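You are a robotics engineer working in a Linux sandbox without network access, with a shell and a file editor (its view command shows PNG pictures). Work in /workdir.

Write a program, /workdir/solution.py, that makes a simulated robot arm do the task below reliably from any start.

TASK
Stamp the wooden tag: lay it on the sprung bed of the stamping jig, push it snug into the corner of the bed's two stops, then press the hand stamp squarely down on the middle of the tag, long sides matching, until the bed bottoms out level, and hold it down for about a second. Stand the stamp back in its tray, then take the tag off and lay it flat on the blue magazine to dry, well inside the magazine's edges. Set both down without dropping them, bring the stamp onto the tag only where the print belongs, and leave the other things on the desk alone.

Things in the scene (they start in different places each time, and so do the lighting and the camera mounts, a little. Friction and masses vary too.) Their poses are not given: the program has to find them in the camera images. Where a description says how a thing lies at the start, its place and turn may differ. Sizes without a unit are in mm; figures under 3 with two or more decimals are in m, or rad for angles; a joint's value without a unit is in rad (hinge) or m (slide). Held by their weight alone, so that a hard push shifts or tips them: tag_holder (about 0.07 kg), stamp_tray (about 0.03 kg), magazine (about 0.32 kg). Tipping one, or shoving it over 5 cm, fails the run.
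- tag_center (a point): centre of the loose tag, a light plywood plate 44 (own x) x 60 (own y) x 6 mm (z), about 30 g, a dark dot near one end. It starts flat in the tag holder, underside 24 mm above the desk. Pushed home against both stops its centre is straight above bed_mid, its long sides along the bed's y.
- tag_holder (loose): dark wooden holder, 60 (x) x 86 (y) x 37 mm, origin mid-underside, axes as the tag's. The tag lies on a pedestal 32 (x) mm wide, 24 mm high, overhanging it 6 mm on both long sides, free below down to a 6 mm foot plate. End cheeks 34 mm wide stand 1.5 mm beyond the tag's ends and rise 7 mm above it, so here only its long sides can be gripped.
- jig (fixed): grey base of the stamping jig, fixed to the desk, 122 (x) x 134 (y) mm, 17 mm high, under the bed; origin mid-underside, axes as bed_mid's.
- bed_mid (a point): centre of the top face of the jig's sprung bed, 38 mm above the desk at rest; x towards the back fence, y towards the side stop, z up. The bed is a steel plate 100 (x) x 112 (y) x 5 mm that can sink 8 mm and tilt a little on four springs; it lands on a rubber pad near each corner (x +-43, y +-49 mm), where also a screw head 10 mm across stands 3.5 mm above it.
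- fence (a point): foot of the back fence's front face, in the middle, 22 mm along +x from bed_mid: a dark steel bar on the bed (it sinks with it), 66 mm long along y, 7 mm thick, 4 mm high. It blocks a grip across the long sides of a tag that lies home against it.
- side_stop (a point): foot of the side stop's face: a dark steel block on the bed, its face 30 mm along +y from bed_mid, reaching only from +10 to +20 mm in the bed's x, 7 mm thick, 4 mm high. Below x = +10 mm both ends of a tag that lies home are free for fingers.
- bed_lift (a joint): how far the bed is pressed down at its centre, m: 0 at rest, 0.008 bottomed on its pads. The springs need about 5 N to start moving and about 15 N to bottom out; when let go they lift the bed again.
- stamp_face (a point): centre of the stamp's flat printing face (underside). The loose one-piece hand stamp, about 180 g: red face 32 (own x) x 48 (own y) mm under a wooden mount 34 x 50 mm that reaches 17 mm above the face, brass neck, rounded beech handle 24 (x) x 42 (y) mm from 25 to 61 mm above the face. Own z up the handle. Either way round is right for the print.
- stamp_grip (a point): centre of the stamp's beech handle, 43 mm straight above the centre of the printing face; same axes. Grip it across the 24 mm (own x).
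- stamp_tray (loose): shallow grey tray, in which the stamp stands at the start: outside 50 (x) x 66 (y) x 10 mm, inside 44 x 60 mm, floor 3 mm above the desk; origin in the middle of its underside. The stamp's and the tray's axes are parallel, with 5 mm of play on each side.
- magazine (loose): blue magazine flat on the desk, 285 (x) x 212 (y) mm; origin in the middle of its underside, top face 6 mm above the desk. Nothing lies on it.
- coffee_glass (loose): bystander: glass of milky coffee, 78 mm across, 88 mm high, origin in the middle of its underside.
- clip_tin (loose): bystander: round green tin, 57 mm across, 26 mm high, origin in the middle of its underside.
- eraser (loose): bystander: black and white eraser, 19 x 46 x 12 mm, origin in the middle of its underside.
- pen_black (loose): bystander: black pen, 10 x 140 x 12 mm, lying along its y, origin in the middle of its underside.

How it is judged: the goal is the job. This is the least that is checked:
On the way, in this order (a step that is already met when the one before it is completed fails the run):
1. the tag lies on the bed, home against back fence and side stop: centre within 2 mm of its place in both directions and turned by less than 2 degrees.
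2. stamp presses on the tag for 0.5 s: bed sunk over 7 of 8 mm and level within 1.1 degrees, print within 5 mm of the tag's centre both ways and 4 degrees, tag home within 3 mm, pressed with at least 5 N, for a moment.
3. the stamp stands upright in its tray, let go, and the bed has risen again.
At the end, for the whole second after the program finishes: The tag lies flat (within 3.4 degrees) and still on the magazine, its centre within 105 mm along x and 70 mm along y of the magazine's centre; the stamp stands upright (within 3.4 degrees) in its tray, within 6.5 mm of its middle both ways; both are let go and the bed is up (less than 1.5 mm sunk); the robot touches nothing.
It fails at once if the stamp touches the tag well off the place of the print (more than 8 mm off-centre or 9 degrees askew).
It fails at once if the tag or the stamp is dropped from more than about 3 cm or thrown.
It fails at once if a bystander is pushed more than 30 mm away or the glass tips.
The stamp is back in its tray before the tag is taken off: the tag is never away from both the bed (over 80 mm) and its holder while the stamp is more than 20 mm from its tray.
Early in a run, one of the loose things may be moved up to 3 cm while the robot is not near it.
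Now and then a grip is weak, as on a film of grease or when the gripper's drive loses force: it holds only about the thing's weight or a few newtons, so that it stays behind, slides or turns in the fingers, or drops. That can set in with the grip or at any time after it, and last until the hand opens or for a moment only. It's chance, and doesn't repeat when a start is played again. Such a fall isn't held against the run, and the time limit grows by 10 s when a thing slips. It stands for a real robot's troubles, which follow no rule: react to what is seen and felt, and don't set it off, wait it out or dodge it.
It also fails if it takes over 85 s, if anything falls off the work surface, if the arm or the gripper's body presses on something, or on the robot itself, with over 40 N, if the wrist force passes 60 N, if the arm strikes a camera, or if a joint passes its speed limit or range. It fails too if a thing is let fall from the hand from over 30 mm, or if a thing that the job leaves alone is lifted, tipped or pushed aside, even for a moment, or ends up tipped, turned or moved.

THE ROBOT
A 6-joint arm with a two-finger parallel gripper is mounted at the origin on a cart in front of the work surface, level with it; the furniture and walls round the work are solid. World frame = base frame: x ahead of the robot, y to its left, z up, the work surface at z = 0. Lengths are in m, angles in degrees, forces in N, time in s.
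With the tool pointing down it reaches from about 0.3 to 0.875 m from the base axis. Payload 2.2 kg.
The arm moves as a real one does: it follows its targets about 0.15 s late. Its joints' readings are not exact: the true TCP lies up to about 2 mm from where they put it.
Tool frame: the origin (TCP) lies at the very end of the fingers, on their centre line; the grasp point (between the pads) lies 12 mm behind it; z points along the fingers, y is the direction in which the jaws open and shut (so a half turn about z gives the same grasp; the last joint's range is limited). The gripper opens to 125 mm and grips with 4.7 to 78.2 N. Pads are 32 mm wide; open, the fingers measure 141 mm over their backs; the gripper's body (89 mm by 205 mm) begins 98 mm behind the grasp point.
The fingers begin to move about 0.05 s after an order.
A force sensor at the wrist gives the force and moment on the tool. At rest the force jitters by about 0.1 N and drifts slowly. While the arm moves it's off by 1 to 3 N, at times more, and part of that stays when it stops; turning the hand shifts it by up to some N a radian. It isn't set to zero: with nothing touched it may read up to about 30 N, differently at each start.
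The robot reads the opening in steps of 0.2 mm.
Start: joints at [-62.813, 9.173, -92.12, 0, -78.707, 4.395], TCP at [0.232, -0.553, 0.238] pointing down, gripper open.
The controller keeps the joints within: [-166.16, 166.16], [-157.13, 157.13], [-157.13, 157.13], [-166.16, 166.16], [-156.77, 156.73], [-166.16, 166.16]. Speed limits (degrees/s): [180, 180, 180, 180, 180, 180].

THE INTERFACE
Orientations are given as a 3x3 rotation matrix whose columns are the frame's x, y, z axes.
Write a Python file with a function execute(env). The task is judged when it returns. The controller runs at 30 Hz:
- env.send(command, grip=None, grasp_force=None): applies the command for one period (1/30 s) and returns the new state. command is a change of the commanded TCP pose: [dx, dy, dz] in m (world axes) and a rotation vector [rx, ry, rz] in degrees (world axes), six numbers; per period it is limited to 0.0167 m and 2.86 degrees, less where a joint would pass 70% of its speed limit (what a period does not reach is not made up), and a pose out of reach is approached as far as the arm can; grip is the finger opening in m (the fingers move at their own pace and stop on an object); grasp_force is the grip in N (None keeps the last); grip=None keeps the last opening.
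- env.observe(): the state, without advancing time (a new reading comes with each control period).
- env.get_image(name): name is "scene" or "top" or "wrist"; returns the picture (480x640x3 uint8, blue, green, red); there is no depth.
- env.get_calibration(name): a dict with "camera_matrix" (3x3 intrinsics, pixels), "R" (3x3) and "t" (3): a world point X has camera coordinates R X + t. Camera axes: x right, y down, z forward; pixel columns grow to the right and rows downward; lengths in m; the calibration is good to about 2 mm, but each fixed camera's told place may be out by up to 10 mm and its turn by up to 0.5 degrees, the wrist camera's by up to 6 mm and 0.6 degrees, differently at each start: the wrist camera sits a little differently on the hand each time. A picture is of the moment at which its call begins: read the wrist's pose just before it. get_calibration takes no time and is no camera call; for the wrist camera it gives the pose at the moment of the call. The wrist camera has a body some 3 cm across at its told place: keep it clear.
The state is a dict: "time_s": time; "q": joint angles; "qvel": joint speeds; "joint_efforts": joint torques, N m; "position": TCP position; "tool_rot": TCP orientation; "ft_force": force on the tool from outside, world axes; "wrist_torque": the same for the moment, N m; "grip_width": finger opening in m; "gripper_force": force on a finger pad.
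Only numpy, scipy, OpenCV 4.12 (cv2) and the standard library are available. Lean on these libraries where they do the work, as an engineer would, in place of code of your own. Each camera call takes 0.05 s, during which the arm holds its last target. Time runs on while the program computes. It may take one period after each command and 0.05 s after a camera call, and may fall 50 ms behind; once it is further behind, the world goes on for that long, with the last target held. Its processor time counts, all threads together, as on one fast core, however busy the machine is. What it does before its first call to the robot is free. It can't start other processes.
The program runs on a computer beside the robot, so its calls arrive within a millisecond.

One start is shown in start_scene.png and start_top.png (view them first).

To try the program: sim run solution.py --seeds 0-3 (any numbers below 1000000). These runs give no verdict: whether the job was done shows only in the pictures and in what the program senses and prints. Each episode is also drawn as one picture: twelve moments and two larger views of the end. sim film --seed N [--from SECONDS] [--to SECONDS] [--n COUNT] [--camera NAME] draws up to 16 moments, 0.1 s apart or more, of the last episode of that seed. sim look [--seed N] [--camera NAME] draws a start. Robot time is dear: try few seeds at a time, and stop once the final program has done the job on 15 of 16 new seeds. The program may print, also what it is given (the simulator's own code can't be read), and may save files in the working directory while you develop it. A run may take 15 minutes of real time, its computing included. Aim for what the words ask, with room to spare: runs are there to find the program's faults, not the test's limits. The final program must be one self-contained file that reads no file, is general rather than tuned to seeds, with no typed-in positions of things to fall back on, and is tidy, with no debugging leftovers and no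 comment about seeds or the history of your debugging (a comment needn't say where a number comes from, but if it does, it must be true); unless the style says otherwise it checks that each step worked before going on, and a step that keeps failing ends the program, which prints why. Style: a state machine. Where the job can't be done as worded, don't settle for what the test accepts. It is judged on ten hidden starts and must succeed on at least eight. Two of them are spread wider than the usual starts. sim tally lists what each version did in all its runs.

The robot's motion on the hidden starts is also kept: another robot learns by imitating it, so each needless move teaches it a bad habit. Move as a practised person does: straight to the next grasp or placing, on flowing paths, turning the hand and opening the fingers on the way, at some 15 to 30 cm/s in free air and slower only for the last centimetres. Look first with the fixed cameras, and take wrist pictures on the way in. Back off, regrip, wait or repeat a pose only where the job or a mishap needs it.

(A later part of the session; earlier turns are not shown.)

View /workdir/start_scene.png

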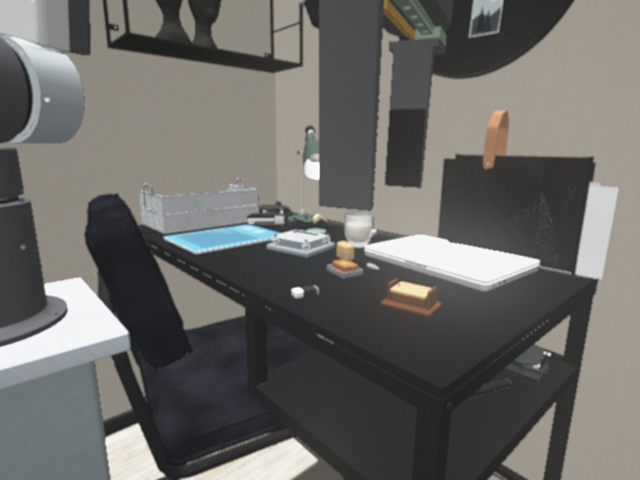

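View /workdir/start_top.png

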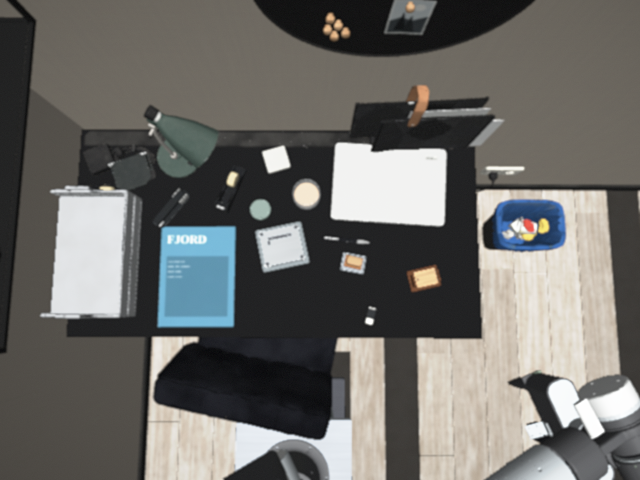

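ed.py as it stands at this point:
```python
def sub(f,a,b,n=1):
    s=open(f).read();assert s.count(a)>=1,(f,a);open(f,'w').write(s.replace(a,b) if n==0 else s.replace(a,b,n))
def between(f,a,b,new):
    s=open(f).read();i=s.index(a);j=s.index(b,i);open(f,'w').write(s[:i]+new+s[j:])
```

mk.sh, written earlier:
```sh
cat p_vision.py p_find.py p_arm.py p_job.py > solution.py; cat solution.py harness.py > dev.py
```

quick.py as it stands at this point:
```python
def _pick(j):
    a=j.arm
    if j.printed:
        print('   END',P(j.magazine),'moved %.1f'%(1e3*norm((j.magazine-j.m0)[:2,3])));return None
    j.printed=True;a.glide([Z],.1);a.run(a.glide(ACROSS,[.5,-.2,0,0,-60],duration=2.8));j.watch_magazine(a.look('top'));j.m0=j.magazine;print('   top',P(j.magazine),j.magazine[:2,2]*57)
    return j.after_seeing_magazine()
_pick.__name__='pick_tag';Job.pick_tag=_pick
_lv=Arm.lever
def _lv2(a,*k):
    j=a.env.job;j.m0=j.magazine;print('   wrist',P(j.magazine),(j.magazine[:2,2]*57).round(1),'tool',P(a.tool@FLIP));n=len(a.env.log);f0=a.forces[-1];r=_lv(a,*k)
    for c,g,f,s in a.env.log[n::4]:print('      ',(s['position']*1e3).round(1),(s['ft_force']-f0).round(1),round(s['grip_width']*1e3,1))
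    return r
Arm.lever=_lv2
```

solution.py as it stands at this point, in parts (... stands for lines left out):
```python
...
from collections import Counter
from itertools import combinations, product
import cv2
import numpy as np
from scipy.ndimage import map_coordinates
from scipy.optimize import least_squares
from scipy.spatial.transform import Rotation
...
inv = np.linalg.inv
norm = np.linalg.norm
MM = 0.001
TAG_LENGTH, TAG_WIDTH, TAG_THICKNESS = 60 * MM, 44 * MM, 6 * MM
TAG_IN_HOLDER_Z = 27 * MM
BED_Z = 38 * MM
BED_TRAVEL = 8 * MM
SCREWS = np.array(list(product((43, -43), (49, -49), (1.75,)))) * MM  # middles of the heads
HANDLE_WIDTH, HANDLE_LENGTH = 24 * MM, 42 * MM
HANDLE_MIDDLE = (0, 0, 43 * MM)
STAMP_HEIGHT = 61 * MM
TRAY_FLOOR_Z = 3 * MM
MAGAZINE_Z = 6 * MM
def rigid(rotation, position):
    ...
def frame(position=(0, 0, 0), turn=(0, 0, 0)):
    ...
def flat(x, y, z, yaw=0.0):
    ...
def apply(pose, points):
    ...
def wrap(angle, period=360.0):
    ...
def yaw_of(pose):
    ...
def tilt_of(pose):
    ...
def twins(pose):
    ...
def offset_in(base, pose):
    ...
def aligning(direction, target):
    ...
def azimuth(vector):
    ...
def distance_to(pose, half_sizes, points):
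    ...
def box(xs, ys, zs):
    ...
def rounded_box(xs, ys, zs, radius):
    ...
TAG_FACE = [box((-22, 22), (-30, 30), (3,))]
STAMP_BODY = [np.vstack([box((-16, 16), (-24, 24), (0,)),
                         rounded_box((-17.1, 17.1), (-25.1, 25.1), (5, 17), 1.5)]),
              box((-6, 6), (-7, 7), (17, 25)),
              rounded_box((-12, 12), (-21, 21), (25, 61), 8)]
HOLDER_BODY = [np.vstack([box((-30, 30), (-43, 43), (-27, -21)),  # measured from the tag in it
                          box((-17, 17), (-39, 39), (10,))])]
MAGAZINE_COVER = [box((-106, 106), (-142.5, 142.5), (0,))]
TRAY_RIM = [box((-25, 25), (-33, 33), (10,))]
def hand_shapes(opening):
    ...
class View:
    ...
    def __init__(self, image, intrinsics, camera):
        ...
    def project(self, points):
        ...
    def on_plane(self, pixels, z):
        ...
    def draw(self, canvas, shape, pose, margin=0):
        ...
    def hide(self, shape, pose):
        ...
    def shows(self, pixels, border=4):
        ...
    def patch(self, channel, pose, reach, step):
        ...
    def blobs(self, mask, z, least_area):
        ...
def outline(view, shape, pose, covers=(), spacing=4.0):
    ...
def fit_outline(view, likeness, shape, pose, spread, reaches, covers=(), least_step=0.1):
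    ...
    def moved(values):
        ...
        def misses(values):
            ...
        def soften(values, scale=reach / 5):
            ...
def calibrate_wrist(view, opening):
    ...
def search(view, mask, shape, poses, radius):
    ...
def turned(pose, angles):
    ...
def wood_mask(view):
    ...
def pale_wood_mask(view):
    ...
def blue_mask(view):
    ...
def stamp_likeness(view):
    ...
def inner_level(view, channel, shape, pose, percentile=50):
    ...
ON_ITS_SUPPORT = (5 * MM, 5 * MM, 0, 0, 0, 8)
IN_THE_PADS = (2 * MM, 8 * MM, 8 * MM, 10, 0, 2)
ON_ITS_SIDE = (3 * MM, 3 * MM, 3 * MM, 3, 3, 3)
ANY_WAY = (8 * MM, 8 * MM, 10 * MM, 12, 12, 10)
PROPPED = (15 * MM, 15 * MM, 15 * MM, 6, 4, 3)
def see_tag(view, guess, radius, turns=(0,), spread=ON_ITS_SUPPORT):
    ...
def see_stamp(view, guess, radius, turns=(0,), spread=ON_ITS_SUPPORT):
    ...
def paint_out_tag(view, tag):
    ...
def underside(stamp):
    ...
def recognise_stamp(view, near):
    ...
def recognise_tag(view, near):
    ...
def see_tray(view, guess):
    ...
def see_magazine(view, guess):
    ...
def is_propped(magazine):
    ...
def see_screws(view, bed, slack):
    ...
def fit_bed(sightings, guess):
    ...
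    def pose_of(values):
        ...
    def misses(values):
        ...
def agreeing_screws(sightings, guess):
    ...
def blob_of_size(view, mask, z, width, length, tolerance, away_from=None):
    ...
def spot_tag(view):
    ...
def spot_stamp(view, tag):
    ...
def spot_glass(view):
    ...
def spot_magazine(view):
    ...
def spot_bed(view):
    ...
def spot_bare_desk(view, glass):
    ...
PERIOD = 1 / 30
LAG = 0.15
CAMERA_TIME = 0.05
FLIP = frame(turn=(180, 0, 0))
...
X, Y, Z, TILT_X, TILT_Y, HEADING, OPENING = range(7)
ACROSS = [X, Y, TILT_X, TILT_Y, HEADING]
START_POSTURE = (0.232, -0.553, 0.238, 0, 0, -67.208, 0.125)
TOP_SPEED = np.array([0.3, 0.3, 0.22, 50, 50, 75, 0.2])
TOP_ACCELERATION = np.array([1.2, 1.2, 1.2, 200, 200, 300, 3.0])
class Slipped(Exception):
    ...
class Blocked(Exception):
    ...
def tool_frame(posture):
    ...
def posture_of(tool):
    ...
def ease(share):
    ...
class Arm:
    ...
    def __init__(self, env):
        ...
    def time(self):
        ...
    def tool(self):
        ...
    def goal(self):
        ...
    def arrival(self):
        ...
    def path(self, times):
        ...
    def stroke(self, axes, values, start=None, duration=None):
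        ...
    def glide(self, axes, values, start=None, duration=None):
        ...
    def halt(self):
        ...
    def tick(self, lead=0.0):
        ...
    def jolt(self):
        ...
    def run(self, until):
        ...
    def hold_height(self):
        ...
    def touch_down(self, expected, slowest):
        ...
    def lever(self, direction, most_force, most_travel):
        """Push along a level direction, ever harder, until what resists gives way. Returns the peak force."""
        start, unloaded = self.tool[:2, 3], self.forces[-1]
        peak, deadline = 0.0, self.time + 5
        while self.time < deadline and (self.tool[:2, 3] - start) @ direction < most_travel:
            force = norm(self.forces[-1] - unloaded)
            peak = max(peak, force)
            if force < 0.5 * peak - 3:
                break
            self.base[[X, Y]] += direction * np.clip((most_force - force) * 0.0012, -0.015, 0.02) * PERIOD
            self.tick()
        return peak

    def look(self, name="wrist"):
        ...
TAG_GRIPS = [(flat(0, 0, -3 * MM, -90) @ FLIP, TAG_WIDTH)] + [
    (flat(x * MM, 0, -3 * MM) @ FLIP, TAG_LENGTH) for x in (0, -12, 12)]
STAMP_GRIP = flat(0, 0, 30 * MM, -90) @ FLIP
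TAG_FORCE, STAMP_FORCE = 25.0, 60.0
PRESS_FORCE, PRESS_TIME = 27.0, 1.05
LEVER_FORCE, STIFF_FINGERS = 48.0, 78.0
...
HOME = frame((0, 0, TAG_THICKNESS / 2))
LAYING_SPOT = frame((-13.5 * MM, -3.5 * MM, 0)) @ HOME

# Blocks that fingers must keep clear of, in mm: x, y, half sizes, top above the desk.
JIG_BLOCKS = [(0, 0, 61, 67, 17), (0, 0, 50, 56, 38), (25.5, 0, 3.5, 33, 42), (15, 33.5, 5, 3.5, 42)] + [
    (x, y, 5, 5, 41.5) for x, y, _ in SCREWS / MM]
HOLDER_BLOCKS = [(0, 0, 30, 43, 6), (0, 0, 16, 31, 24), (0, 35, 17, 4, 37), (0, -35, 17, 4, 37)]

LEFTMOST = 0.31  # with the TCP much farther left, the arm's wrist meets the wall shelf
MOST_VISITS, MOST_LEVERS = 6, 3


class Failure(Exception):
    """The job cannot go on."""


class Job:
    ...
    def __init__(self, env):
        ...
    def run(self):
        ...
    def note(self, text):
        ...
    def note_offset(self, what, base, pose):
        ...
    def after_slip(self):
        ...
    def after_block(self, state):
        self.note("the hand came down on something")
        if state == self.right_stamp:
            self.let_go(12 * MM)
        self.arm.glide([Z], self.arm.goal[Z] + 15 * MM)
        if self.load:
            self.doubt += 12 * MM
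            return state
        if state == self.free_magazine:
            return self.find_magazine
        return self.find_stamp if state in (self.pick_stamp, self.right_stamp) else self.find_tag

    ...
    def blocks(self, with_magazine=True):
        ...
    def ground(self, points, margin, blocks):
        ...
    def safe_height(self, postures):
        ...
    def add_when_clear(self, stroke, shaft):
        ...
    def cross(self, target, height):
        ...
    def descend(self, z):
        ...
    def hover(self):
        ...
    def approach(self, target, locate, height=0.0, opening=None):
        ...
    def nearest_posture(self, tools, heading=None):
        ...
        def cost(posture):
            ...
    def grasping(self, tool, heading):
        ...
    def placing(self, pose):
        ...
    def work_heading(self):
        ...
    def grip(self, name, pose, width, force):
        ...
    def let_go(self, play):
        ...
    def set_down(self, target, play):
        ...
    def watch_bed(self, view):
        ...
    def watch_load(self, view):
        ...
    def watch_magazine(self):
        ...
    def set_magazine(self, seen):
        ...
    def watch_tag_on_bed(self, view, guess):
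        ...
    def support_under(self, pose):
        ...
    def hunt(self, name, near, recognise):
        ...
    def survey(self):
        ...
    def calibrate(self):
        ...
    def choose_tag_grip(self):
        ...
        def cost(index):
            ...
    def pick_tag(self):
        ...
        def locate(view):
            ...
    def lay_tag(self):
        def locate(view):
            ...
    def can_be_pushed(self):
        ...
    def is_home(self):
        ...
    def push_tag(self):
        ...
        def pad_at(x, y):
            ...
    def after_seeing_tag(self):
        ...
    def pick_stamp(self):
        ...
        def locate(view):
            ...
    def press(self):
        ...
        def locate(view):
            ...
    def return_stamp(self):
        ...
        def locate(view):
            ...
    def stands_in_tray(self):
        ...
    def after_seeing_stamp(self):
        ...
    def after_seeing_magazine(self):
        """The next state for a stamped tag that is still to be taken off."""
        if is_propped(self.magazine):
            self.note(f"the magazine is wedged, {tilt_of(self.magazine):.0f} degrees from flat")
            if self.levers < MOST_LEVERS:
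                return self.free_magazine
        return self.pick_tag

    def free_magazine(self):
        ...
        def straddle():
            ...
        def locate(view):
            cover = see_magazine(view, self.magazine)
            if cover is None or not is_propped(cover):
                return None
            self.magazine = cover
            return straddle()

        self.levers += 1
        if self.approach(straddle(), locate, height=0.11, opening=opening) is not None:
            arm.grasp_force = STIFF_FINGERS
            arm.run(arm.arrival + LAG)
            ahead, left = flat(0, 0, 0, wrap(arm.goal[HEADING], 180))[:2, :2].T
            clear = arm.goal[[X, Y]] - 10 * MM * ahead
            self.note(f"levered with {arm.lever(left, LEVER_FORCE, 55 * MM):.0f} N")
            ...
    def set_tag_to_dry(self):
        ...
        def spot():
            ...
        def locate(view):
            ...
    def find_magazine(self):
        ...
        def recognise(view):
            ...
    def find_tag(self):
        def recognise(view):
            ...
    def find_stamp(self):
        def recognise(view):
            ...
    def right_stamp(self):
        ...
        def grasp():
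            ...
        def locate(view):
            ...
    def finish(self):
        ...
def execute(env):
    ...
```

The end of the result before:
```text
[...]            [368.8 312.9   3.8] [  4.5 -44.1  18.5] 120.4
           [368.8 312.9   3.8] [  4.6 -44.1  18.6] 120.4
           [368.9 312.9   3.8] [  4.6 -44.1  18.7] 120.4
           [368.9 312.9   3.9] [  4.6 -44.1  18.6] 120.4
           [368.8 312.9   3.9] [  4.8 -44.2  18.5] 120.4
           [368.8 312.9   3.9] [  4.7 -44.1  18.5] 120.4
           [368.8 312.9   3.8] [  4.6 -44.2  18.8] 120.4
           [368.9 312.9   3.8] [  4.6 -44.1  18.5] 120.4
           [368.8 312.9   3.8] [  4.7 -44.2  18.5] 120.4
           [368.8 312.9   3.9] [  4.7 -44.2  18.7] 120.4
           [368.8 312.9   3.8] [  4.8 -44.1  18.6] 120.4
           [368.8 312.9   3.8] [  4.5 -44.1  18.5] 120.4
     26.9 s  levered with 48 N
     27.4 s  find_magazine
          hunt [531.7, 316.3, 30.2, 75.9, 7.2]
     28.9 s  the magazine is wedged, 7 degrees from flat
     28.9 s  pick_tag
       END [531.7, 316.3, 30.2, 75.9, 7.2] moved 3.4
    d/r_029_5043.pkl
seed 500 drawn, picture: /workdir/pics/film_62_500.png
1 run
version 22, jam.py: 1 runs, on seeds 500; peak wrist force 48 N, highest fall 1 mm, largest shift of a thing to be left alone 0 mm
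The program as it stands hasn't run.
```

```bash
cd /workdir && cat > quick3.py <<'E'
def _free(j):
    a=j.arm
    def over():
        cover=max(twins(j.magazine),key=lambda p:p[0,1])
        return np.r_[apply(cover,np.array((106-28,-142.5+32,0))*MM)+(0,0,.008),0,0,yaw_of(cover)+90+10]
    def locate(v):
        c=see_magazine(v,j.magazine)
        if c is None:return None
        j.magazine=c;return over()
    t=j.approach(over(),locate,height=.13,opening=0.0);j.m0=j.magazine;print('wrist',P(j.magazine),t*1e3)
    a.run(a.arrival);f0=a.forces[-1];i=0;dl=a.time+5
    while a.time<dl and a.tool[2,3]>.007:
        f=a.forces[-1]-f0
        a.base[Z]-=np.clip((42-norm(f))*.0025,-.015,.04)*PERIOD;a.tick();i+=1
        if i%4==0:print('     %.2f'%a.time,(a.tool[:3,3]*1e3).round(1),f.round(1))
    j.levers=9
    a.glide([Z],a.tool[2,3]+.1)
    return j.find_magazine
_free.__name__='free_magazine';Job.free_magazine=_free
E
(cat dev.py quick.py quick3.py) | sed "s/j.watch_magazine(a.look('top'))/j.watch_magazine()/" > jam.py; sim run jam.py --seeds 500 | grep -vE "s  (survey|calibrate)$|magazine \["; sim tally | tail -2
```

```text
seed 500: ran (14.23 s, 0.05 s of it while the program computed)
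  peaks (forces smoothed over 0.04 s; joint_speed as a share of its limit): {'wrist_N': 44.02, 'joint_speed': 0.2}
  printed:
      0.1 s  pick_tag
       top [564.1, 297.7, 38.8, 85.3, 13.1] [10.01826542  8.13616827]
      3.0 s  the magazine is wedged, 13 degrees from flat
      3.0 s  free_magazine
    wrist [554.1, 288.8, 47.4, 88.6, 14.0] [ 444.93043552  215.99787292   88.06374189    0.            0.
     8618.25521959]
         5.73 [445.2 215.8  88.6] [-0.7 -0.8  0.9]
         5.87 [446.1 216.3  84. ] [-0.5 -0.2  2.7]
         6.00 [445.5 215.9  78.4] [-0.9  0.   2.3]
         6.13 [445.4 215.8  72.9] [-1.7 -0.7  3. ]
         6.27 [445.2 215.6  67.5] [-1.4 -0.9  3.6]
         6.40 [445.1 215.5  62.1] [-2.  -1.1  3.7]
         6.53 [445.  215.5  56.7] [-3.1 -1.9  5.1]
         6.67 [444.8 215.4  51.4] [-3.4 -2.1  5.9]
         6.80 [444.7 215.2  46. ] [-3.8 -2.2  6.4]
         6.93 [444.3 215.1  40.6] [-5.3 -3.6  8.4]
         7.07 [443.8 214.7  35.3] [-6.2 -3.4  9.3]
         7.20 [443.4 214.4  30.1] [-6.3 -4.1 11. ]
         7.33 [443.  214.2  24.9] [-7.5 -4.1 13.3]
         7.47 [442.7 214.   19.9] [-8.2 -5.1 17.2]
         7.60 [442.5 213.8  15.3] [-10.   -5.4  21.6]
         7.73 [442.3 213.7  11.4] [-13.4  -6.5  31.9]
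         7.87 [442.2 213.8   9.2] [-17.1  -7.   41.8]
         8.00 [442.2 213.8   8.8] [-17.1  -6.5  41.1]
         8.13 [442.2 213.8   8.8] [-16.7  -6.5  39.5]
         8.27 [442.2 213.8   9. ] [-16.6  -6.6  36.7]
         8.40 [442.2 213.8   9. ] [-16.5  -6.8  37. ]
         8.53 [442.2 213.8   9. ] [-16.6  -6.7  37.1]
         8.67 [442.2 213.8   9. ] [-16.6  -6.5  37.3]
         8.80 [442.2 213.9   9. ] [-16.2  -6.6  37.6]
         8.93 [442.2 213.8   9. ] [-16.2  -6.5  37.5]
         9.07 [442.2 213.8   8.9] [-16.4  -6.7  38.3]
         9.20 [442.2 213.8   8.9] [-16.4  -6.5  38.5]
         9.33 [442.2 213.8   8.8] [-16.2  -6.5  38.4]
         9.47 [442.2 213.8   8.9] [-16.2  -6.4  38.5]
         9.60 [442.2 213.8   8.9] [-16.3  -6.4  38.5]
         9.73 [442.2 213.8   8.9] [-16.3  -6.5  38.4]
         9.87 [442.2 213.8   8.9] [-16.4  -6.6  38.5]
         10.00 [442.2 213.8   8.9] [-16.2  -6.4  38.5]
         10.13 [442.2 213.9   8.9] [-16.3  -6.7  38.5]
         10.27 [442.2 213.9   8.9] [-16.2  -6.3  38.6]
         10.40 [442.2 213.9   8.9] [-16.3  -6.4  38.5]
         10.53 [442.2 213.8   8.8] [-16.2  -6.4  38.6]
     10.6 s  find_magazine
          hunt [554.0, 289.4, 46.1, 88.4, 13.6]
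     12.9 s  the magazine is wedged, 14 degrees from flat
     12.9 s  pick_tag
       END [554.0, 289.4, 46.1, 88.4, 13.6] moved 0.6
    d/r_030_5085.pkl
seed 500 drawn, picture: /workdir/pics/film_63_500.png
1 run
version 23, jam.py: 1 runs, on seeds 500; peak wrist force 44 N, highest fall 0 mm, largest shift of a thing to be left alone 0 mm
The program as it stands hasn't run.
```

```bash
cd /workdir && cat > quick3.py <<'E'
def _free(j):
    a=j.arm
    spot=[(106-18,142.5-40,0),(-25,-142.5+25,0)][j.levers]
    def over():
        cover=max(twins(j.magazine),key=lambda p:p[0,1])
        return np.r_[apply(cover,np.array(spot)*MM)+(0,0,.012),0,0,yaw_of(cover)+90+10]
    t=over();j.cross(t,.11);a.glide([OPENING],0.0);j.descend(t[Z]);print(t[:3]*1e3)
    a.run(a.arrival);f0=a.forces[-1];i=0;dl=a.time+2.5
    while a.time<dl and a.tool[2,3]>.007:
        f=a.forces[-1]-f0
        a.base[Z]-=np.clip((40-norm(f))*.002,-.015,.04)*PERIOD;a.tick();i+=1
        if i%4==0:print('     %.2f'%a.time,(a.tool[:3,3]*1e3).round(1),f.round(1))
    j.levers+=1+(j.levers==1)*5
    a.run(a.glide([Z],.12))
    return j.find_magazine
_free.__name__='free_magazine';Job.free_magazine=_free
E
(cat dev.py quick.py quick3.py) | sed "s/j.watch_magazine(a.look('top'))/j.watch_magazine()/" > jam.py; sim run jam.py --seeds 500 | grep -vE "s  (survey|calibrate)$|magazine \["; sim tally | tail -2
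```

```text
seed 500: ran (17.67 s, 0.05 s of it while the program computed)
  peaks (forces smoothed over 0.04 s; joint_speed as a share of its limit): {'wrist_N': 40.82, 'joint_speed': 0.16}
  printed:
      0.1 s  pick_tag
       top [564.1, 297.7, 38.8, 85.3, 13.1] [10.01826542  8.13616827]
      3.0 s  the magazine is wedged, 13 degrees from flat
      3.0 s  free_magazine
    [658.71078302 201.28840924  47.83862361]
         5.52 [658.8 200.1  48.7] [-0.1 -0.4 -0.2]
         5.65 [660.3 201.   44.5] [0.6 0.3 0.4]
         5.78 [659.9 200.4  39.2] [-0.7 -1.5  3.3]
         5.92 [659.5 199.7  33.6] [-0.6 -3.8  5.6]
         6.05 [659.3 199.   28.5] [-0.6 -4.8  8.8]
         6.18 [659.1 198.5  24. ] [-2.1 -6.5 12.6]
         6.32 [658.7 198.2  19.7] [-3.9 -6.9 17.6]
         6.45 [658. 198.  16.] [-6.9 -7.1 25.2]
         6.58 [657.3 198.   13.3] [-10.7  -7.5  33.3]
         6.72 [656.9 198.1  11.9] [-12.2  -6.8  36.6]
         6.85 [656.7 198.1  11.2] [-12.7  -7.   37.2]
         6.98 [656.7 198.1  11. ] [-12.6  -7.2  36.9]
         7.12 [656.6 198.1  10.8] [-12.9  -6.9  36.7]
         7.25 [657.4 198.   10.8] [-13.3  -6.9  36.2]
         7.38 [658.2 197.8  10.8] [-10.2  -8.9  36.1]
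         7.52 [658.2 197.8  10.7] [-10.7  -8.6  37.7]
         7.65 [658.2 197.8  10.6] [-10.9  -8.3  38.4]
         7.78 [658.2 197.8  10.6] [-11.1  -8.3  38.1]
      8.7 s  find_magazine
          hunt [554.5, 288.4, 45.3, 88.9, 13.2]
      9.9 s  the magazine is wedged, 13 degrees from flat
      9.9 s  free_magazine
    [439.11659363 316.88417995  74.90438128]
         11.07 [439.7 316.1  76. ] [ 0.2 -0.5 -0.9]
         11.20 [440.5 316.7  70.8] [0.3 0.4 0.2]
         11.33 [440.2 316.5  65.3] [ 0.3 -0.3  0.7]
         11.47 [439.7 316.5  59.8] [-0.8 -0.8  1.5]
         11.60 [439.4 316.5  54.4] [-1.1 -0.4  2.4]
         11.73 [439.  316.5  49. ] [-2.6  0.1  2.7]
         11.87 [438.8 316.3  43.6] [-2.  -0.5  4.3]
         12.00 [438.4 316.2  38.2] [-4.5 -0.6  5.2]
         12.13 [437.9 315.8  32.9] [-5.1 -1.7  8. ]
         12.27 [437.4 315.4  27.8] [-6.7 -1.7 10.4]
         12.40 [437.  315.   22.8] [-8.  -3.  13.8]
         12.53 [436.8 314.6  18.1] [-9.4 -4.  18.2]
         12.67 [436.7 314.   14.1] [-10.2  -6.2  25.5]
         12.80 [436.7 313.6  11.4] [-12.   -8.6  34.1]
         12.93 [436.7 313.4  10.2] [-13.3  -9.8  37.8]
         13.07 [436.7 313.4   9.9] [-12.9 -10.2  36.9]
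         13.20 [436.7 313.3   9.9] [-12.7  -9.8  36. ]
         13.33 [436.7 313.3   9.8] [-12.6 -10.   35.9]
     14.2 s  find_magazine
          hunt [555.5, 288.5, 50.1, 89.0, 14.9]
     16.4 s  the magazine is wedged, 15 degrees from flat
     16.4 s  pick_tag
       END [555.5, 288.5, 50.1, 89.0, 14.9] moved 12.6
    d/r_031_5127.pkl
seed 500 drawn, picture: /workdir/pics/film_64_500.png
1 run
version 24, jam.py: 1 runs, on seeds 500; peak wrist force 41 N, highest fall 0 mm, largest shift of a thing to be left alone 0 mm
The program as it stands hasn't run.
```

```bash
cd /workdir && cat > quick3.py <<'E'
def _lv3(a,d,F,T):
    j=a.env.job;j.m0=j.magazine;n=len(a.env.log);f0=a.forces[-1];r=_lv(a,d,F,24*MM)
    top=apply(j.magazine,MAGAZINE_COVER[0])[:,2].max();print('top',top)
    ahead=np.array([d[1],-d[0]]);g=a.goal
    e=a.glide([Z],top+.025-.048-.006,duration=1.0)
    a.glide([X,Y],g[:2]+d*.006,duration=1.0)
    e=a.glide([X,Y],a.goal[:2]-ahead*.022,start=e-.2,duration=1.0)
    e=a.glide([Z],.005,start=e,duration=1.0)
    while a.time<e+.15:a.tick()
    for c,g,f,s in a.env.log[n::4]:print('      %.2f'%s['time_s'],(s['position']*1e3).round(1),(s['ft_force']-f0).round(1))
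    j.levers=9
    return r
Arm.lever=_lv3
E
(cat dev.py quick.py quick3.py) | sed "s/j.watch_magazine(a.look('top'))/j.watch_magazine()/;s/- 10 \* MM \* ahead/- 28 * MM * ahead/" > jam.py; sim run jam.py --seeds 500 | grep -vE "s  (survey|calibrate)$|magazine \["; sim tally | tail -2; sim film --seed 500 --from 7 --to 11 --n 16 --camera wrist
```

```text
seed 500: ran (13.97 s, 0.1 s of it while the program computed)
  peaks (forces smoothed over 0.04 s; joint_speed as a share of its limit): {'wrist_N': 8.43, 'joint_speed': 0.23}
  printed:
      0.1 s  pick_tag
       top [564.0, 298.0, 38.3, 85.6, 13.0] [9.99512106 8.0882983 ]
      3.1 s  the magazine is wedged, 13 degrees from flat
      3.1 s  free_magazine
    top 0.08961379480539364
          6.28 [402.2 238.1   6.7] [0.6 0.5 0.3]
          6.42 [402.6 238.5   6.2] [0.5 0.  0.5]
          6.55 [401.2 240.1   5.3] [-0.3 -0.3  0.6]
          6.68 [401.1 243.4   5.4] [0.4 0.3 0.7]
          6.82 [400.7 246.4   5.4] [0.1 0.5 1.2]
          6.95 [400.2 249.2   5.4] [ 0.1 -0.6  1.3]
          7.08 [398.8 251.3   5. ] [-2.  -1.4  1.8]
          7.22 [397.5 253.2   4.8] [-3.4 -3.   1.9]
          7.35 [397.9 256.5   5.4] [-2.8 -3.2  2.7]
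          7.48 [396.9 258.8   5.1] [-4.1 -4.4  2.9]
          7.62 [395.4 260.6   4.7] [-5.6 -5.1  3.6]
          7.75 [395.8 263.7   5.1] [-4.4 -4.6  2.8]
          7.88 [395.7 264.9   6.3] [-3.  -3.2  1.6]
          8.02 [396.6 266.4  12.4] [-2.  -1.5  0.8]
          8.15 [398.1 268.9  22.7] [ 0.3 -0.5 -0. ]
          8.28 [397.6 269.8  33.6] [-0.3  0.7  0.1]
          8.42 [396.8 270.5  44. ] [ 0.3 -0.2  0.3]
          8.55 [396.5 271.3  53. ] [ 0.4 -0.4  0. ]
          8.68 [395.6 271.7  58.9] [0.7 0.2 0.3]
          8.82 [394.4 272.4  61.9] [0.8 0.4 0.8]
          8.95 [389.9 271.   61.5] [ 0.2 -0.9  0.3]
          9.08 [385.3 269.9  61.2] [ 0.5 -0.4  0.2]
          9.22 [381.1 269.1  61.3] [0.9 0.2 0.5]
          9.35 [377.5 268.4  61.3] [ 0.4 -0.1  0.3]
          9.48 [375.2 268.   61.3] [-0.   0.1  0.4]
          9.62 [374.3 267.7  60.9] [0.5 0.7 0.9]
          9.75 [374.8 268.2  57.5] [0.5 0.9 1.9]
          9.88 [374.4 267.8  49.2] [0.3 0.4 1.5]
          10.02 [374.2 267.6  38.8] [-0.2  0.7  1.3]
          10.15 [374.1 267.5  27.8] [0.4 0.2 1. ]
          10.28 [374.1 267.5  17.8] [0.3 0.5 0.7]
          10.42 [374.1 267.5  10.1] [ 0.4 -0.2  0.5]
          10.55 [374.1 267.4   6.3] [-0.2  0.2  0.2]
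     10.6 s  levered with 8 N
     11.0 s  find_magazine
          hunt [550.0, 293.5, 48.7, 86.2, 14.0]
     12.7 s  the magazine is wedged, 14 degrees from flat
     12.7 s  pick_tag
       END [550.0, 293.5, 48.7, 86.2, 14.0] moved 6.0
    d/r_032_5169.pkl
seed 500 drawn, picture: /workdir/pics/film_65_500.png
1 run
version 25, jam.py: 1 runs, on seeds 500; peak wrist force 8 N, highest fall 0 mm, largest shift of a thing to be left alone 0 mm
The program as it stands hasn't run.
picture: /workdir/pics/part_18_500.png
```

View /workdir/pics/part_18_500.png

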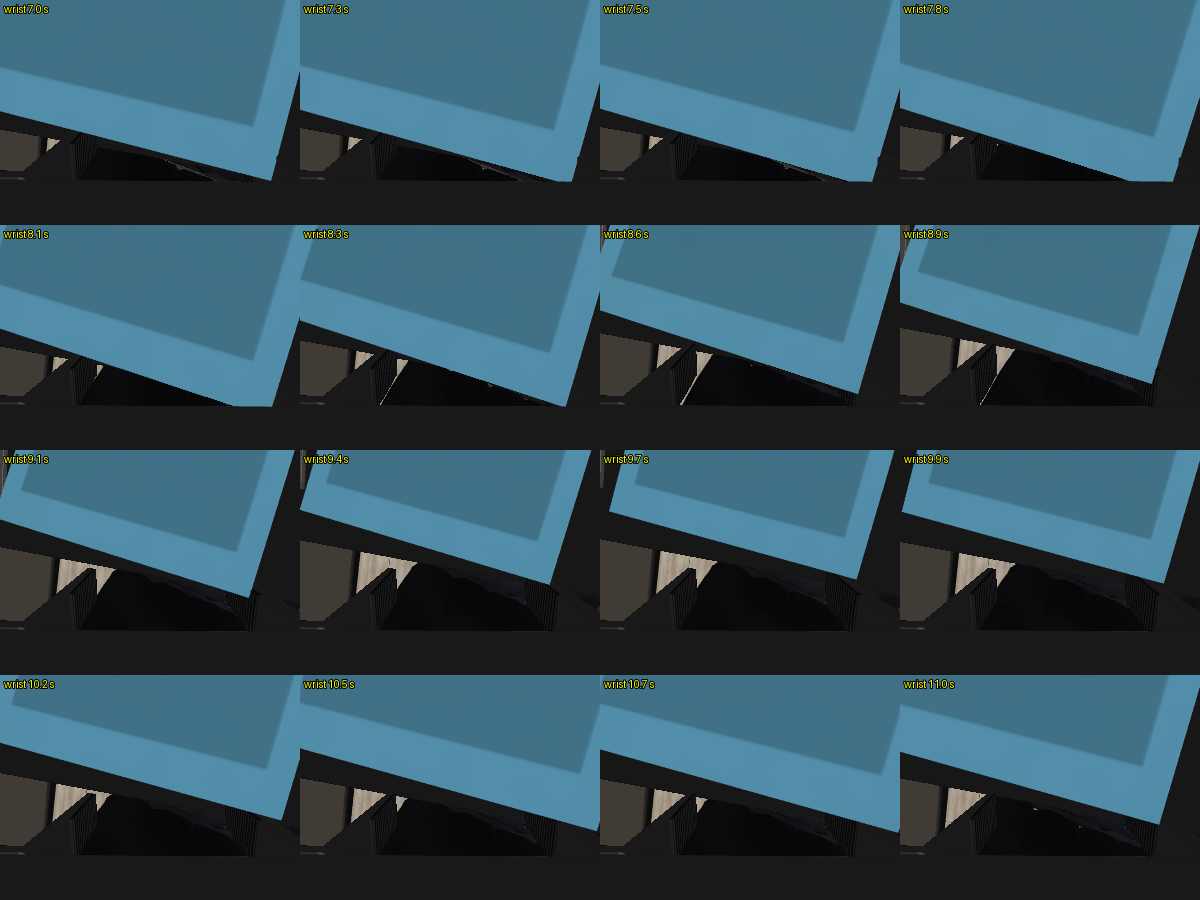

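```bash
cd /workdir && python3 - <<'E'
from ed import *
J='p_job.py'
sub('p_arm.py','self.time + 5\n','self.time + 4\n')
sub(J,'LEVER_FORCE, 55 * MM','LEVER_FORCE, 28 * MM')
sub(J,'MOST_LEVERS = 6, 3','MOST_LEVERS = 6, 2')
E
sh mk.sh; md5sum solution.py; sim run solution.py --seeds 306,500 | grep -vE "s  (survey|calibrate)$"
```

```text
633664a9076bd54bf0500918f3260afb  solution.py
seed 306: ran (30.67 s, 0.11 s of it while the program computed)
  peaks (forces smoothed over 0.04 s; joint_speed as a share of its limit): {'wrist_N': 32.99, 'joint_speed': 0.34}
  printed:
      0.1 s  pick_tag
      3.2 s  lay_tag
      5.8 s  push_tag
      7.7 s  tag from its home: +0.2 mm, -0.3 mm, +0.0 degrees
      7.7 s  pick_stamp
      9.9 s  press
     13.9 s  pressed 7.8 mm down with 28 N
     14.2 s  return_stamp
     17.2 s  stamp from the tray's middle: +1.7 mm, -0.3 mm, +0.2 degrees
     17.2 s  the magazine is wedged, 6 degrees from flat
     17.2 s  free_magazine
     21.8 s  levered with 33 N
     22.2 s  find_magazine
     23.6 s  pick_tag
     26.0 s  set_tag_to_dry
     29.2 s  finish
     29.2 s  tag from the magazine's middle: +22.9 mm, -1.2 mm, +84.9 degrees
seed 500: ran (42.54 s, 0.11 s of it while the program computed)
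  peaks (forces smoothed over 0.04 s; joint_speed as a share of its limit): {'wrist_N': 25.76, 'joint_speed': 0.26}
  printed:
      0.1 s  pick_tag
      3.6 s  lay_tag
      5.9 s  push_tag
      7.7 s  tag from its home: +0.1 mm, -0.3 mm, -0.1 degrees
      7.7 s  pick_stamp
     10.8 s  press
     15.8 s  pressed 7.9 mm down with 27 N
     16.0 s  return_stamp
     19.9 s  stamp from the tray's middle: +1.6 mm, -1.2 mm, -0.5 degrees
     19.9 s  the magazine is wedged, 14 degrees from flat
     19.9 s  free_magazine
     25.6 s  levered with 8 N
     26.0 s  find_magazine
     28.5 s  the magazine is wedged, 17 degrees from flat
     28.5 s  free_magazine
     31.8 s  levered with 6 N
     32.2 s  find_magazine
     33.9 s  the magazine is wedged, 14 degrees from flat
     33.9 s  pick_tag
     36.1 s  set_tag_to_dry
     39.7 s  no support was felt under the tag
     40.5 s  find_tag
    Stopped: the tag is on the magazine, but the magazine does not lie flat on the desk
seed 306 drawn, picture: /workdir/pics/film_67_306.png
seed 500 drawn, picture: /workdir/pics/film_67_500.png
2 run
```

```bash
cd /workdir && sim run solution.py --seeds 600-603 | grep -vE "s  (survey|calibrate|pick_tag|lay_tag|push_tag|pick_stamp|press|return_stamp|set_tag_to_dry)$|printed"; sim run solution.py --seeds 604-607 | grep -vE "s  (survey|calibrate|pick_tag|lay_tag|push_tag|pick_stamp|press|return_stamp|set_tag_to_dry)$|printed"
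```

```text
seed 600: ran (26.62 s, 0.12 s of it while the program computed)
  peaks (forces smoothed over 0.04 s; joint_speed as a share of its limit): {'wrist_N': 26.57, 'joint_speed': 0.3}
      7.4 s  tag from its home: +0.1 mm, -0.6 mm, -0.1 degrees
     15.3 s  pressed 7.8 mm down with 28 N
     19.3 s  stamp from the tray's middle: +1.6 mm, -0.8 mm, -0.2 degrees
     25.1 s  finish
     25.1 s  tag from the magazine's middle: +14.6 mm, +1.5 mm, -82.3 degrees
seed 601: ran (22.24 s, 0.11 s of it while the program computed)
  peaks (forces smoothed over 0.04 s; joint_speed as a share of its limit): {'wrist_N': 26.13, 'joint_speed': 0.38}
      7.7 s  tag from its home: +0.2 mm, -0.2 mm, -0.0 degrees
     12.7 s  pressed 7.9 mm down with 29 N
     15.6 s  stamp from the tray's middle: +1.9 mm, -0.2 mm, +0.2 degrees
     20.8 s  finish
     20.8 s  tag from the magazine's middle: +20.3 mm, +0.2 mm, +80.0 degrees
seed 602: ran (22.54 s, 0.11 s of it while the program computed)
  peaks (forces smoothed over 0.04 s; joint_speed as a share of its limit): {'wrist_N': 25.81, 'joint_speed': 0.32}
      7.3 s  tag from its home: +0.1 mm, -0.4 mm, -0.0 degrees
     13.1 s  pressed 7.9 mm down with 28 N
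     16.1 s  stamp from the tray's middle: +1.5 mm, +0.6 mm, -0.0 degrees
     21.1 s  finish
     21.1 s  tag from the magazine's middle: +18.4 mm, +1.0 mm, -87.0 degrees
seed 603: ran (28.07 s, 0.11 s of it while the program computed)
  peaks (forces smoothed over 0.04 s; joint_speed as a share of its limit): {'wrist_N': 26.17, 'joint_speed': 0.3}
      8.1 s  tag from its home: +0.1 mm, -0.4 mm, -0.0 degrees
     16.2 s  pressed 7.9 mm down with 28 N
     20.5 s  stamp from the tray's middle: +2.0 mm, +0.1 mm, +0.3 degrees
     26.6 s  finish
     26.6 s  tag from the magazine's middle: -19.5 mm, -1.2 mm, +87.3 degrees
seed 600 drawn, picture: /workdir/pics/film_71_600.png
seed 601 drawn, picture: /workdir/pics/film_71_601.png
seed 602 drawn, picture: /workdir/pics/film_71_602.png
seed 603 drawn, picture: /workdir/pics/film_71_603.png
4 run
seed 604: ran (28.67 s, 0.11 s of it while the program computed)
  peaks (forces smoothed over 0.04 s; joint_speed as a share of its limit): {'wrist_N': 27.75, 'joint_speed': 0.31}
      8.8 s  tag from its home: +0.0 mm, -0.1 mm, -0.4 degrees
     17.1 s  pressed 7.9 mm down with 28 N
     21.2 s  stamp from the tray's middle: +0.9 mm, -1.8 mm, -0.0 degrees
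     27.2 s  finish
     27.2 s  tag from the magazine's middle: +14.7 mm, -0.5 mm, +66.7 degrees
seed 605: ran (24.07 s, 0.11 s of it while the program computed)
  peaks (forces smoothed over 0.04 s; joint_speed as a share of its limit): {'wrist_N': 27.37, 'joint_speed': 0.34}
      7.7 s  tag from its home: +0.0 mm, -0.4 mm, -0.1 degrees
     14.0 s  pressed 8.0 mm down with 28 N
     17.4 s  stamp from the tray's middle: +1.8 mm, +1.1 mm, +0.2 degrees
     22.6 s  finish
     22.6 s  tag from the magazine's middle: +20.1 mm, +0.5 mm, +88.0 degrees
seed 606: ran (23.06 s, 0.12 s of it while the program computed)
  peaks (forces smoothed over 0.04 s; joint_speed as a share of its limit): {'wrist_N': 26.55, 'joint_speed': 0.41}
      7.5 s  tag from its home: +0.1 mm, -0.6 mm, -0.1 degrees
     13.3 s  pressed 7.9 mm down with 27 N
     16.4 s  stamp from the tray's middle: +1.8 mm, +1.0 mm, +0.0 degrees
     21.6 s  finish
     21.6 s  tag from the magazine's middle: +17.5 mm, +0.1 mm, +83.1 degrees
seed 607: ran (26.38 s, 0.12 s of it while the program computed)
  peaks (forces smoothed over 0.04 s; joint_speed as a share of its limit): {'wrist_N': 26.75, 'joint_speed': 0.27}
      7.9 s  tag from its home: +0.1 mm, -0.2 mm, -0.1 degrees
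     15.5 s  pressed 8.0 mm down with 27 N
     19.4 s  stamp from the tray's middle: +1.6 mm, -0.4 mm, -0.2 degrees
     24.9 s  finish
     24.9 s  tag from the magazine's middle: +16.7 mm, +0.0 mm, +75.5 degrees
seed 604 drawn, picture: /workdir/pics/film_75_604.png
seed 605 drawn, picture: /workdir/pics/film_75_605.png
seed 606 drawn, picture: /workdir/pics/film_75_606.png
seed 607 drawn, picture: /workdir/pics/film_75_607.png
4 run
```

```bash
cd /workdir && F="s  (survey|calibrate|pick_tag|lay_tag|push_tag|pick_stamp|press|return_stamp|set_tag_to_dry)$|printed|drawn"; sim run solution.py --seeds 608-611 | grep -vE "$F"; sim run solution.py --seeds 612-615 | grep -vE "$F"; sim tally | tail -1
```

```text
seed 608: ran (29.32 s, 0.07 s of it while the program computed)
  peaks (forces smoothed over 0.04 s; joint_speed as a share of its limit): {'wrist_N': 25.03, 'joint_speed': 0.25}
      3.6 s  the tag has slipped out of the fingers
      3.6 s  find_tag
      9.9 s  tag from its home: +0.0 mm, -0.4 mm, -0.1 degrees
     17.8 s  pressed 8.0 mm down with 27 N
     21.8 s  stamp from the tray's middle: +2.1 mm, -0.2 mm, -0.2 degrees
     27.9 s  finish
     27.9 s  tag from the magazine's middle: +19.9 mm, +2.3 mm, -79.9 degrees
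seed 609: ran (22.33 s, 0.1 s of it while the program computed)
  peaks (forces smoothed over 0.04 s; joint_speed as a share of its limit): {'wrist_N': 27.24, 'joint_speed': 0.42}
      7.6 s  tag from its home: +0.1 mm, -0.4 mm, -0.3 degrees
     12.8 s  pressed 7.8 mm down with 29 N
     15.6 s  stamp from the tray's middle: +2.1 mm, +0.2 mm, -0.0 degrees
     20.9 s  finish
     20.9 s  tag from the magazine's middle: +15.4 mm, -0.1 mm, -84.2 degrees
seed 610: ran (25.64 s, 0.11 s of it while the program computed)
  peaks (forces smoothed over 0.04 s; joint_speed as a share of its limit): {'wrist_N': 26.84, 'joint_speed': 0.35}
      8.0 s  tag from its home: +0.1 mm, -0.3 mm, -0.0 degrees
     15.0 s  pressed 7.9 mm down with 29 N
     18.6 s  stamp from the tray's middle: +1.3 mm, -1.0 mm, +0.2 degrees
     24.2 s  finish
     24.2 s  tag from the magazine's middle: +14.6 mm, -0.2 mm, +70.2 degrees
seed 611: ran (28.87 s, 0.16 s of it while the program computed)
  peaks (forces smoothed over 0.04 s; joint_speed as a share of its limit): {'wrist_N': 26.73, 'joint_speed': 0.25}
      3.3 s  the tag has slipped out of the fingers
      3.3 s  find_tag
     10.1 s  tag from its home: +0.3 mm, -0.2 mm, +0.1 degrees
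     17.8 s  pressed 7.8 mm down with 29 N
     21.8 s  stamp from the tray's middle: +0.9 mm, -1.1 mm, -0.1 degrees
     27.4 s  finish
     27.4 s  tag from the magazine's middle: +16.9 mm, -0.1 mm, +77.5 degrees
4 run
seed 612: ran (24.75 s, 0.17 s of it while the program computed)
  peaks (forces smoothed over 0.04 s; joint_speed as a share of its limit): {'wrist_N': 27.2, 'joint_speed': 0.36}
      3.1 s  the tag has slipped out of the fingers
      3.1 s  find_tag
      9.8 s  tag from its home: +0.3 mm, -0.3 mm, +0.0 degrees
     14.9 s  pressed 7.9 mm down with 29 N
     17.7 s  stamp from the tray's middle: +1.4 mm, +0.1 mm, -0.1 degrees
     23.3 s  finish
     23.3 s  tag from the magazine's middle: -15.5 mm, -1.7 mm, -82.4 degrees
seed 613: ran (30.66 s, 0.11 s of it while the program computed)
  peaks (forces smoothed over 0.04 s; joint_speed as a share of its limit): {'wrist_N': 26.45, 'joint_speed': 0.21}
      3.8 s  the tag has slipped out of the fingers
      3.8 s  find_tag
     10.1 s  tag from its home: +0.1 mm, -0.6 mm, -0.1 degrees
     18.6 s  pressed 10.0 mm down with 28 N
     23.1 s  stamp from the tray's middle: +1.1 mm, +0.1 mm, -0.1 degrees
     29.2 s  finish
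     29.2 s  tag from the magazine's middle: +20.2 mm, +2.0 mm, -78.2 degrees
seed 614: ran (26.0 s, 0.12 s of it while the program computed)
  peaks (forces smoothed over 0.04 s; joint_speed as a share of its limit): {'wrist_N': 26.44, 'joint_speed': 0.4}
      7.8 s  tag from its home: +0.1 mm, -0.2 mm, -0.1 degrees
     15.1 s  pressed 7.9 mm down with 29 N
     18.9 s  stamp from the tray's middle: +2.0 mm, -0.2 mm, -0.1 degrees
     24.5 s  finish
     24.5 s  tag from the magazine's middle: +18.9 mm, -0.0 mm, +82.2 degrees
seed 615: ran (26.52 s, 0.12 s of it while the program computed)
  peaks (forces smoothed over 0.04 s; joint_speed as a share of its limit): {'wrist_N': 25.95, 'joint_speed': 0.41}
      7.7 s  tag from its home: +0.1 mm, -0.5 mm, -0.1 degrees
     15.4 s  pressed 7.9 mm down with 27 N
     19.4 s  stamp from the tray's middle: +1.8 mm, -0.2 mm, -0.0 degrees
     25.1 s  finish
     25.1 s  tag from the magazine's middle: -17.5 mm, -1.6 mm, +83.8 degrees
4 run
version 26, solution.py as it stands: 18 runs, on seeds 306,500,600-615; peak wrist force 33 N, highest fall 2 mm, largest shift of a thing to be left alone 3 mm
```

```bash
cd /workdir && python3 - <<'E'
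import cv2,numpy as np,glob,ast,re
t=[]
for s in range(600,616):
    im=cv2.imread(sorted(glob.glob(f'pics/film_*_{s}.png'))[-1])
    top=im[675+130:675+330,600+80:600+480];sc=cv2.resize(im[450+85:450+185,900+50:900+250],(400,200),interpolation=cv2.INTER_CUBIC)
    x=np.vstack([top,sc]);cv2.putText(x,str(s),(5,20),0,.7,(0,255,255),2);t.append(x)
cv2.imwrite('m.png',np.vstack([np.hstack(t[i:i+4]) for i in range(0,16,4)]))
s=open('solution.py').read();names=set()
for n in ast.walk(ast.parse(s)):
    if isinstance(n,(ast.FunctionDef,ast.ClassDef)):names.add(n.name)
    if isinstance(n,ast.Name) and isinstance(n.ctx,ast.Store):names.add(n.id)
    if isinstance(n,ast.Attribute) and isinstance(n.ctx,ast.Store):names.add(n.attr)
print([n for n in names if len(re.findall(r'\b'+n+r'\b',s))<2],re.findall(r'(?i)seed|debug|open\(|pickle',s),max(map(len,s.splitlines())))
E
md5sum solution.py; sim tally
```

View /workdir/m.png

```text
['execute'] [] 118
633664a9076bd54bf0500918f3260afb  solution.py
versions 1-14: 29 runs
version 15, solution.py: 8 runs, on seeds 300-307; peak wrist force 28 N, highest fall 1 mm, largest shift of a thing to be left alone 3 mm
version 16, jam.py: 1 runs, on seeds 3; peak wrist force 39 N, highest fall 9 mm, largest shift of a thing to be left alone 0 mm
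version 17, jam.py: 5 runs, on seeds 3,203,304-306; peak wrist force 32 N, highest fall 10 mm, largest shift of a thing to be left alone 0 mm
version 18, jam.py: 3 runs, on seeds 3,304,306; peak wrist force 33 N, highest fall 3 mm, largest shift of a thing to be left alone 0 mm
version 19, solution.py: 8 runs, on seeds 400-407; peak wrist force 27 N, highest fall 0 mm, largest shift of a thing to be left alone 3 mm
version 20, jam.py: 3 runs, on seeds 304,306,404; peak wrist force 2 N, highest fall 0 mm, largest shift of a thing to be left alone 0 mm
version 21, solution.py: 4 runs, on seeds 500-503; peak wrist force 26 N, highest fall 21 mm, largest shift of a thing to be left alone 4 mm
version 22, jam.py: 1 runs, on seeds 500; peak wrist force 48 N, highest fall 1 mm, largest shift of a thing to be left alone 0 mm
version 23, jam.py: 1 runs, on seeds 500; peak wrist force 44 N, highest fall 0 mm, largest shift of a thing to be left alone 0 mm
version 24, jam.py: 1 runs, on seeds 500; peak wrist force 41 N, highest fall 0 mm, largest shift of a thing to be left alone 0 mm
version 25, jam.py: 1 runs, on seeds 500; peak wrist force 8 N, highest fall 0 mm, largest shift of a thing to be left alone 0 mm
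version 26, solution.py as it stands: 18 runs, on seeds 306,500,600-615; peak wrist force 33 N, highest fall 2 mm, largest shift of a thing to be left alone 3 mm
```

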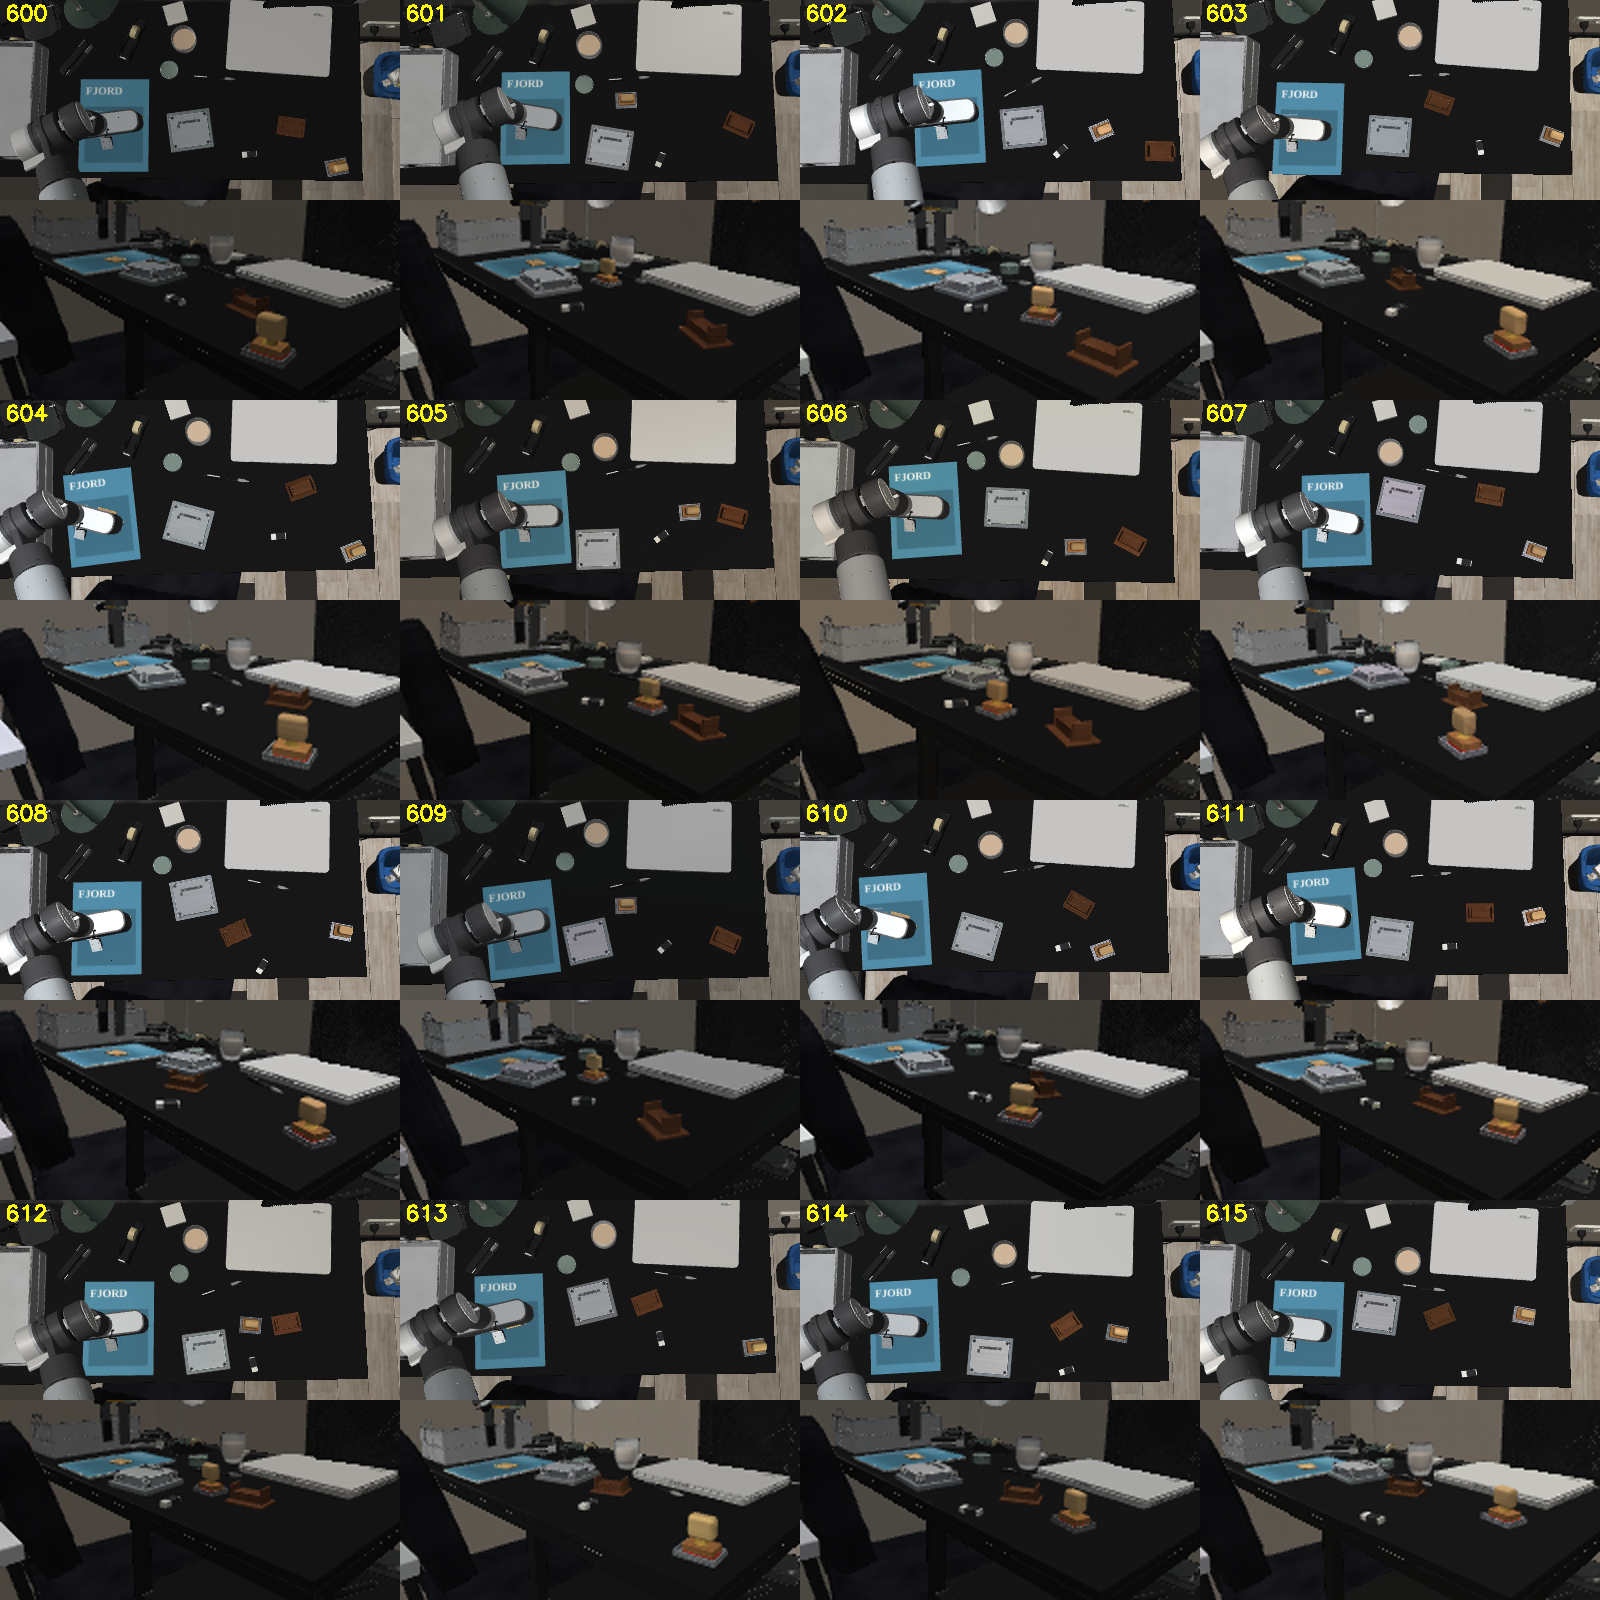

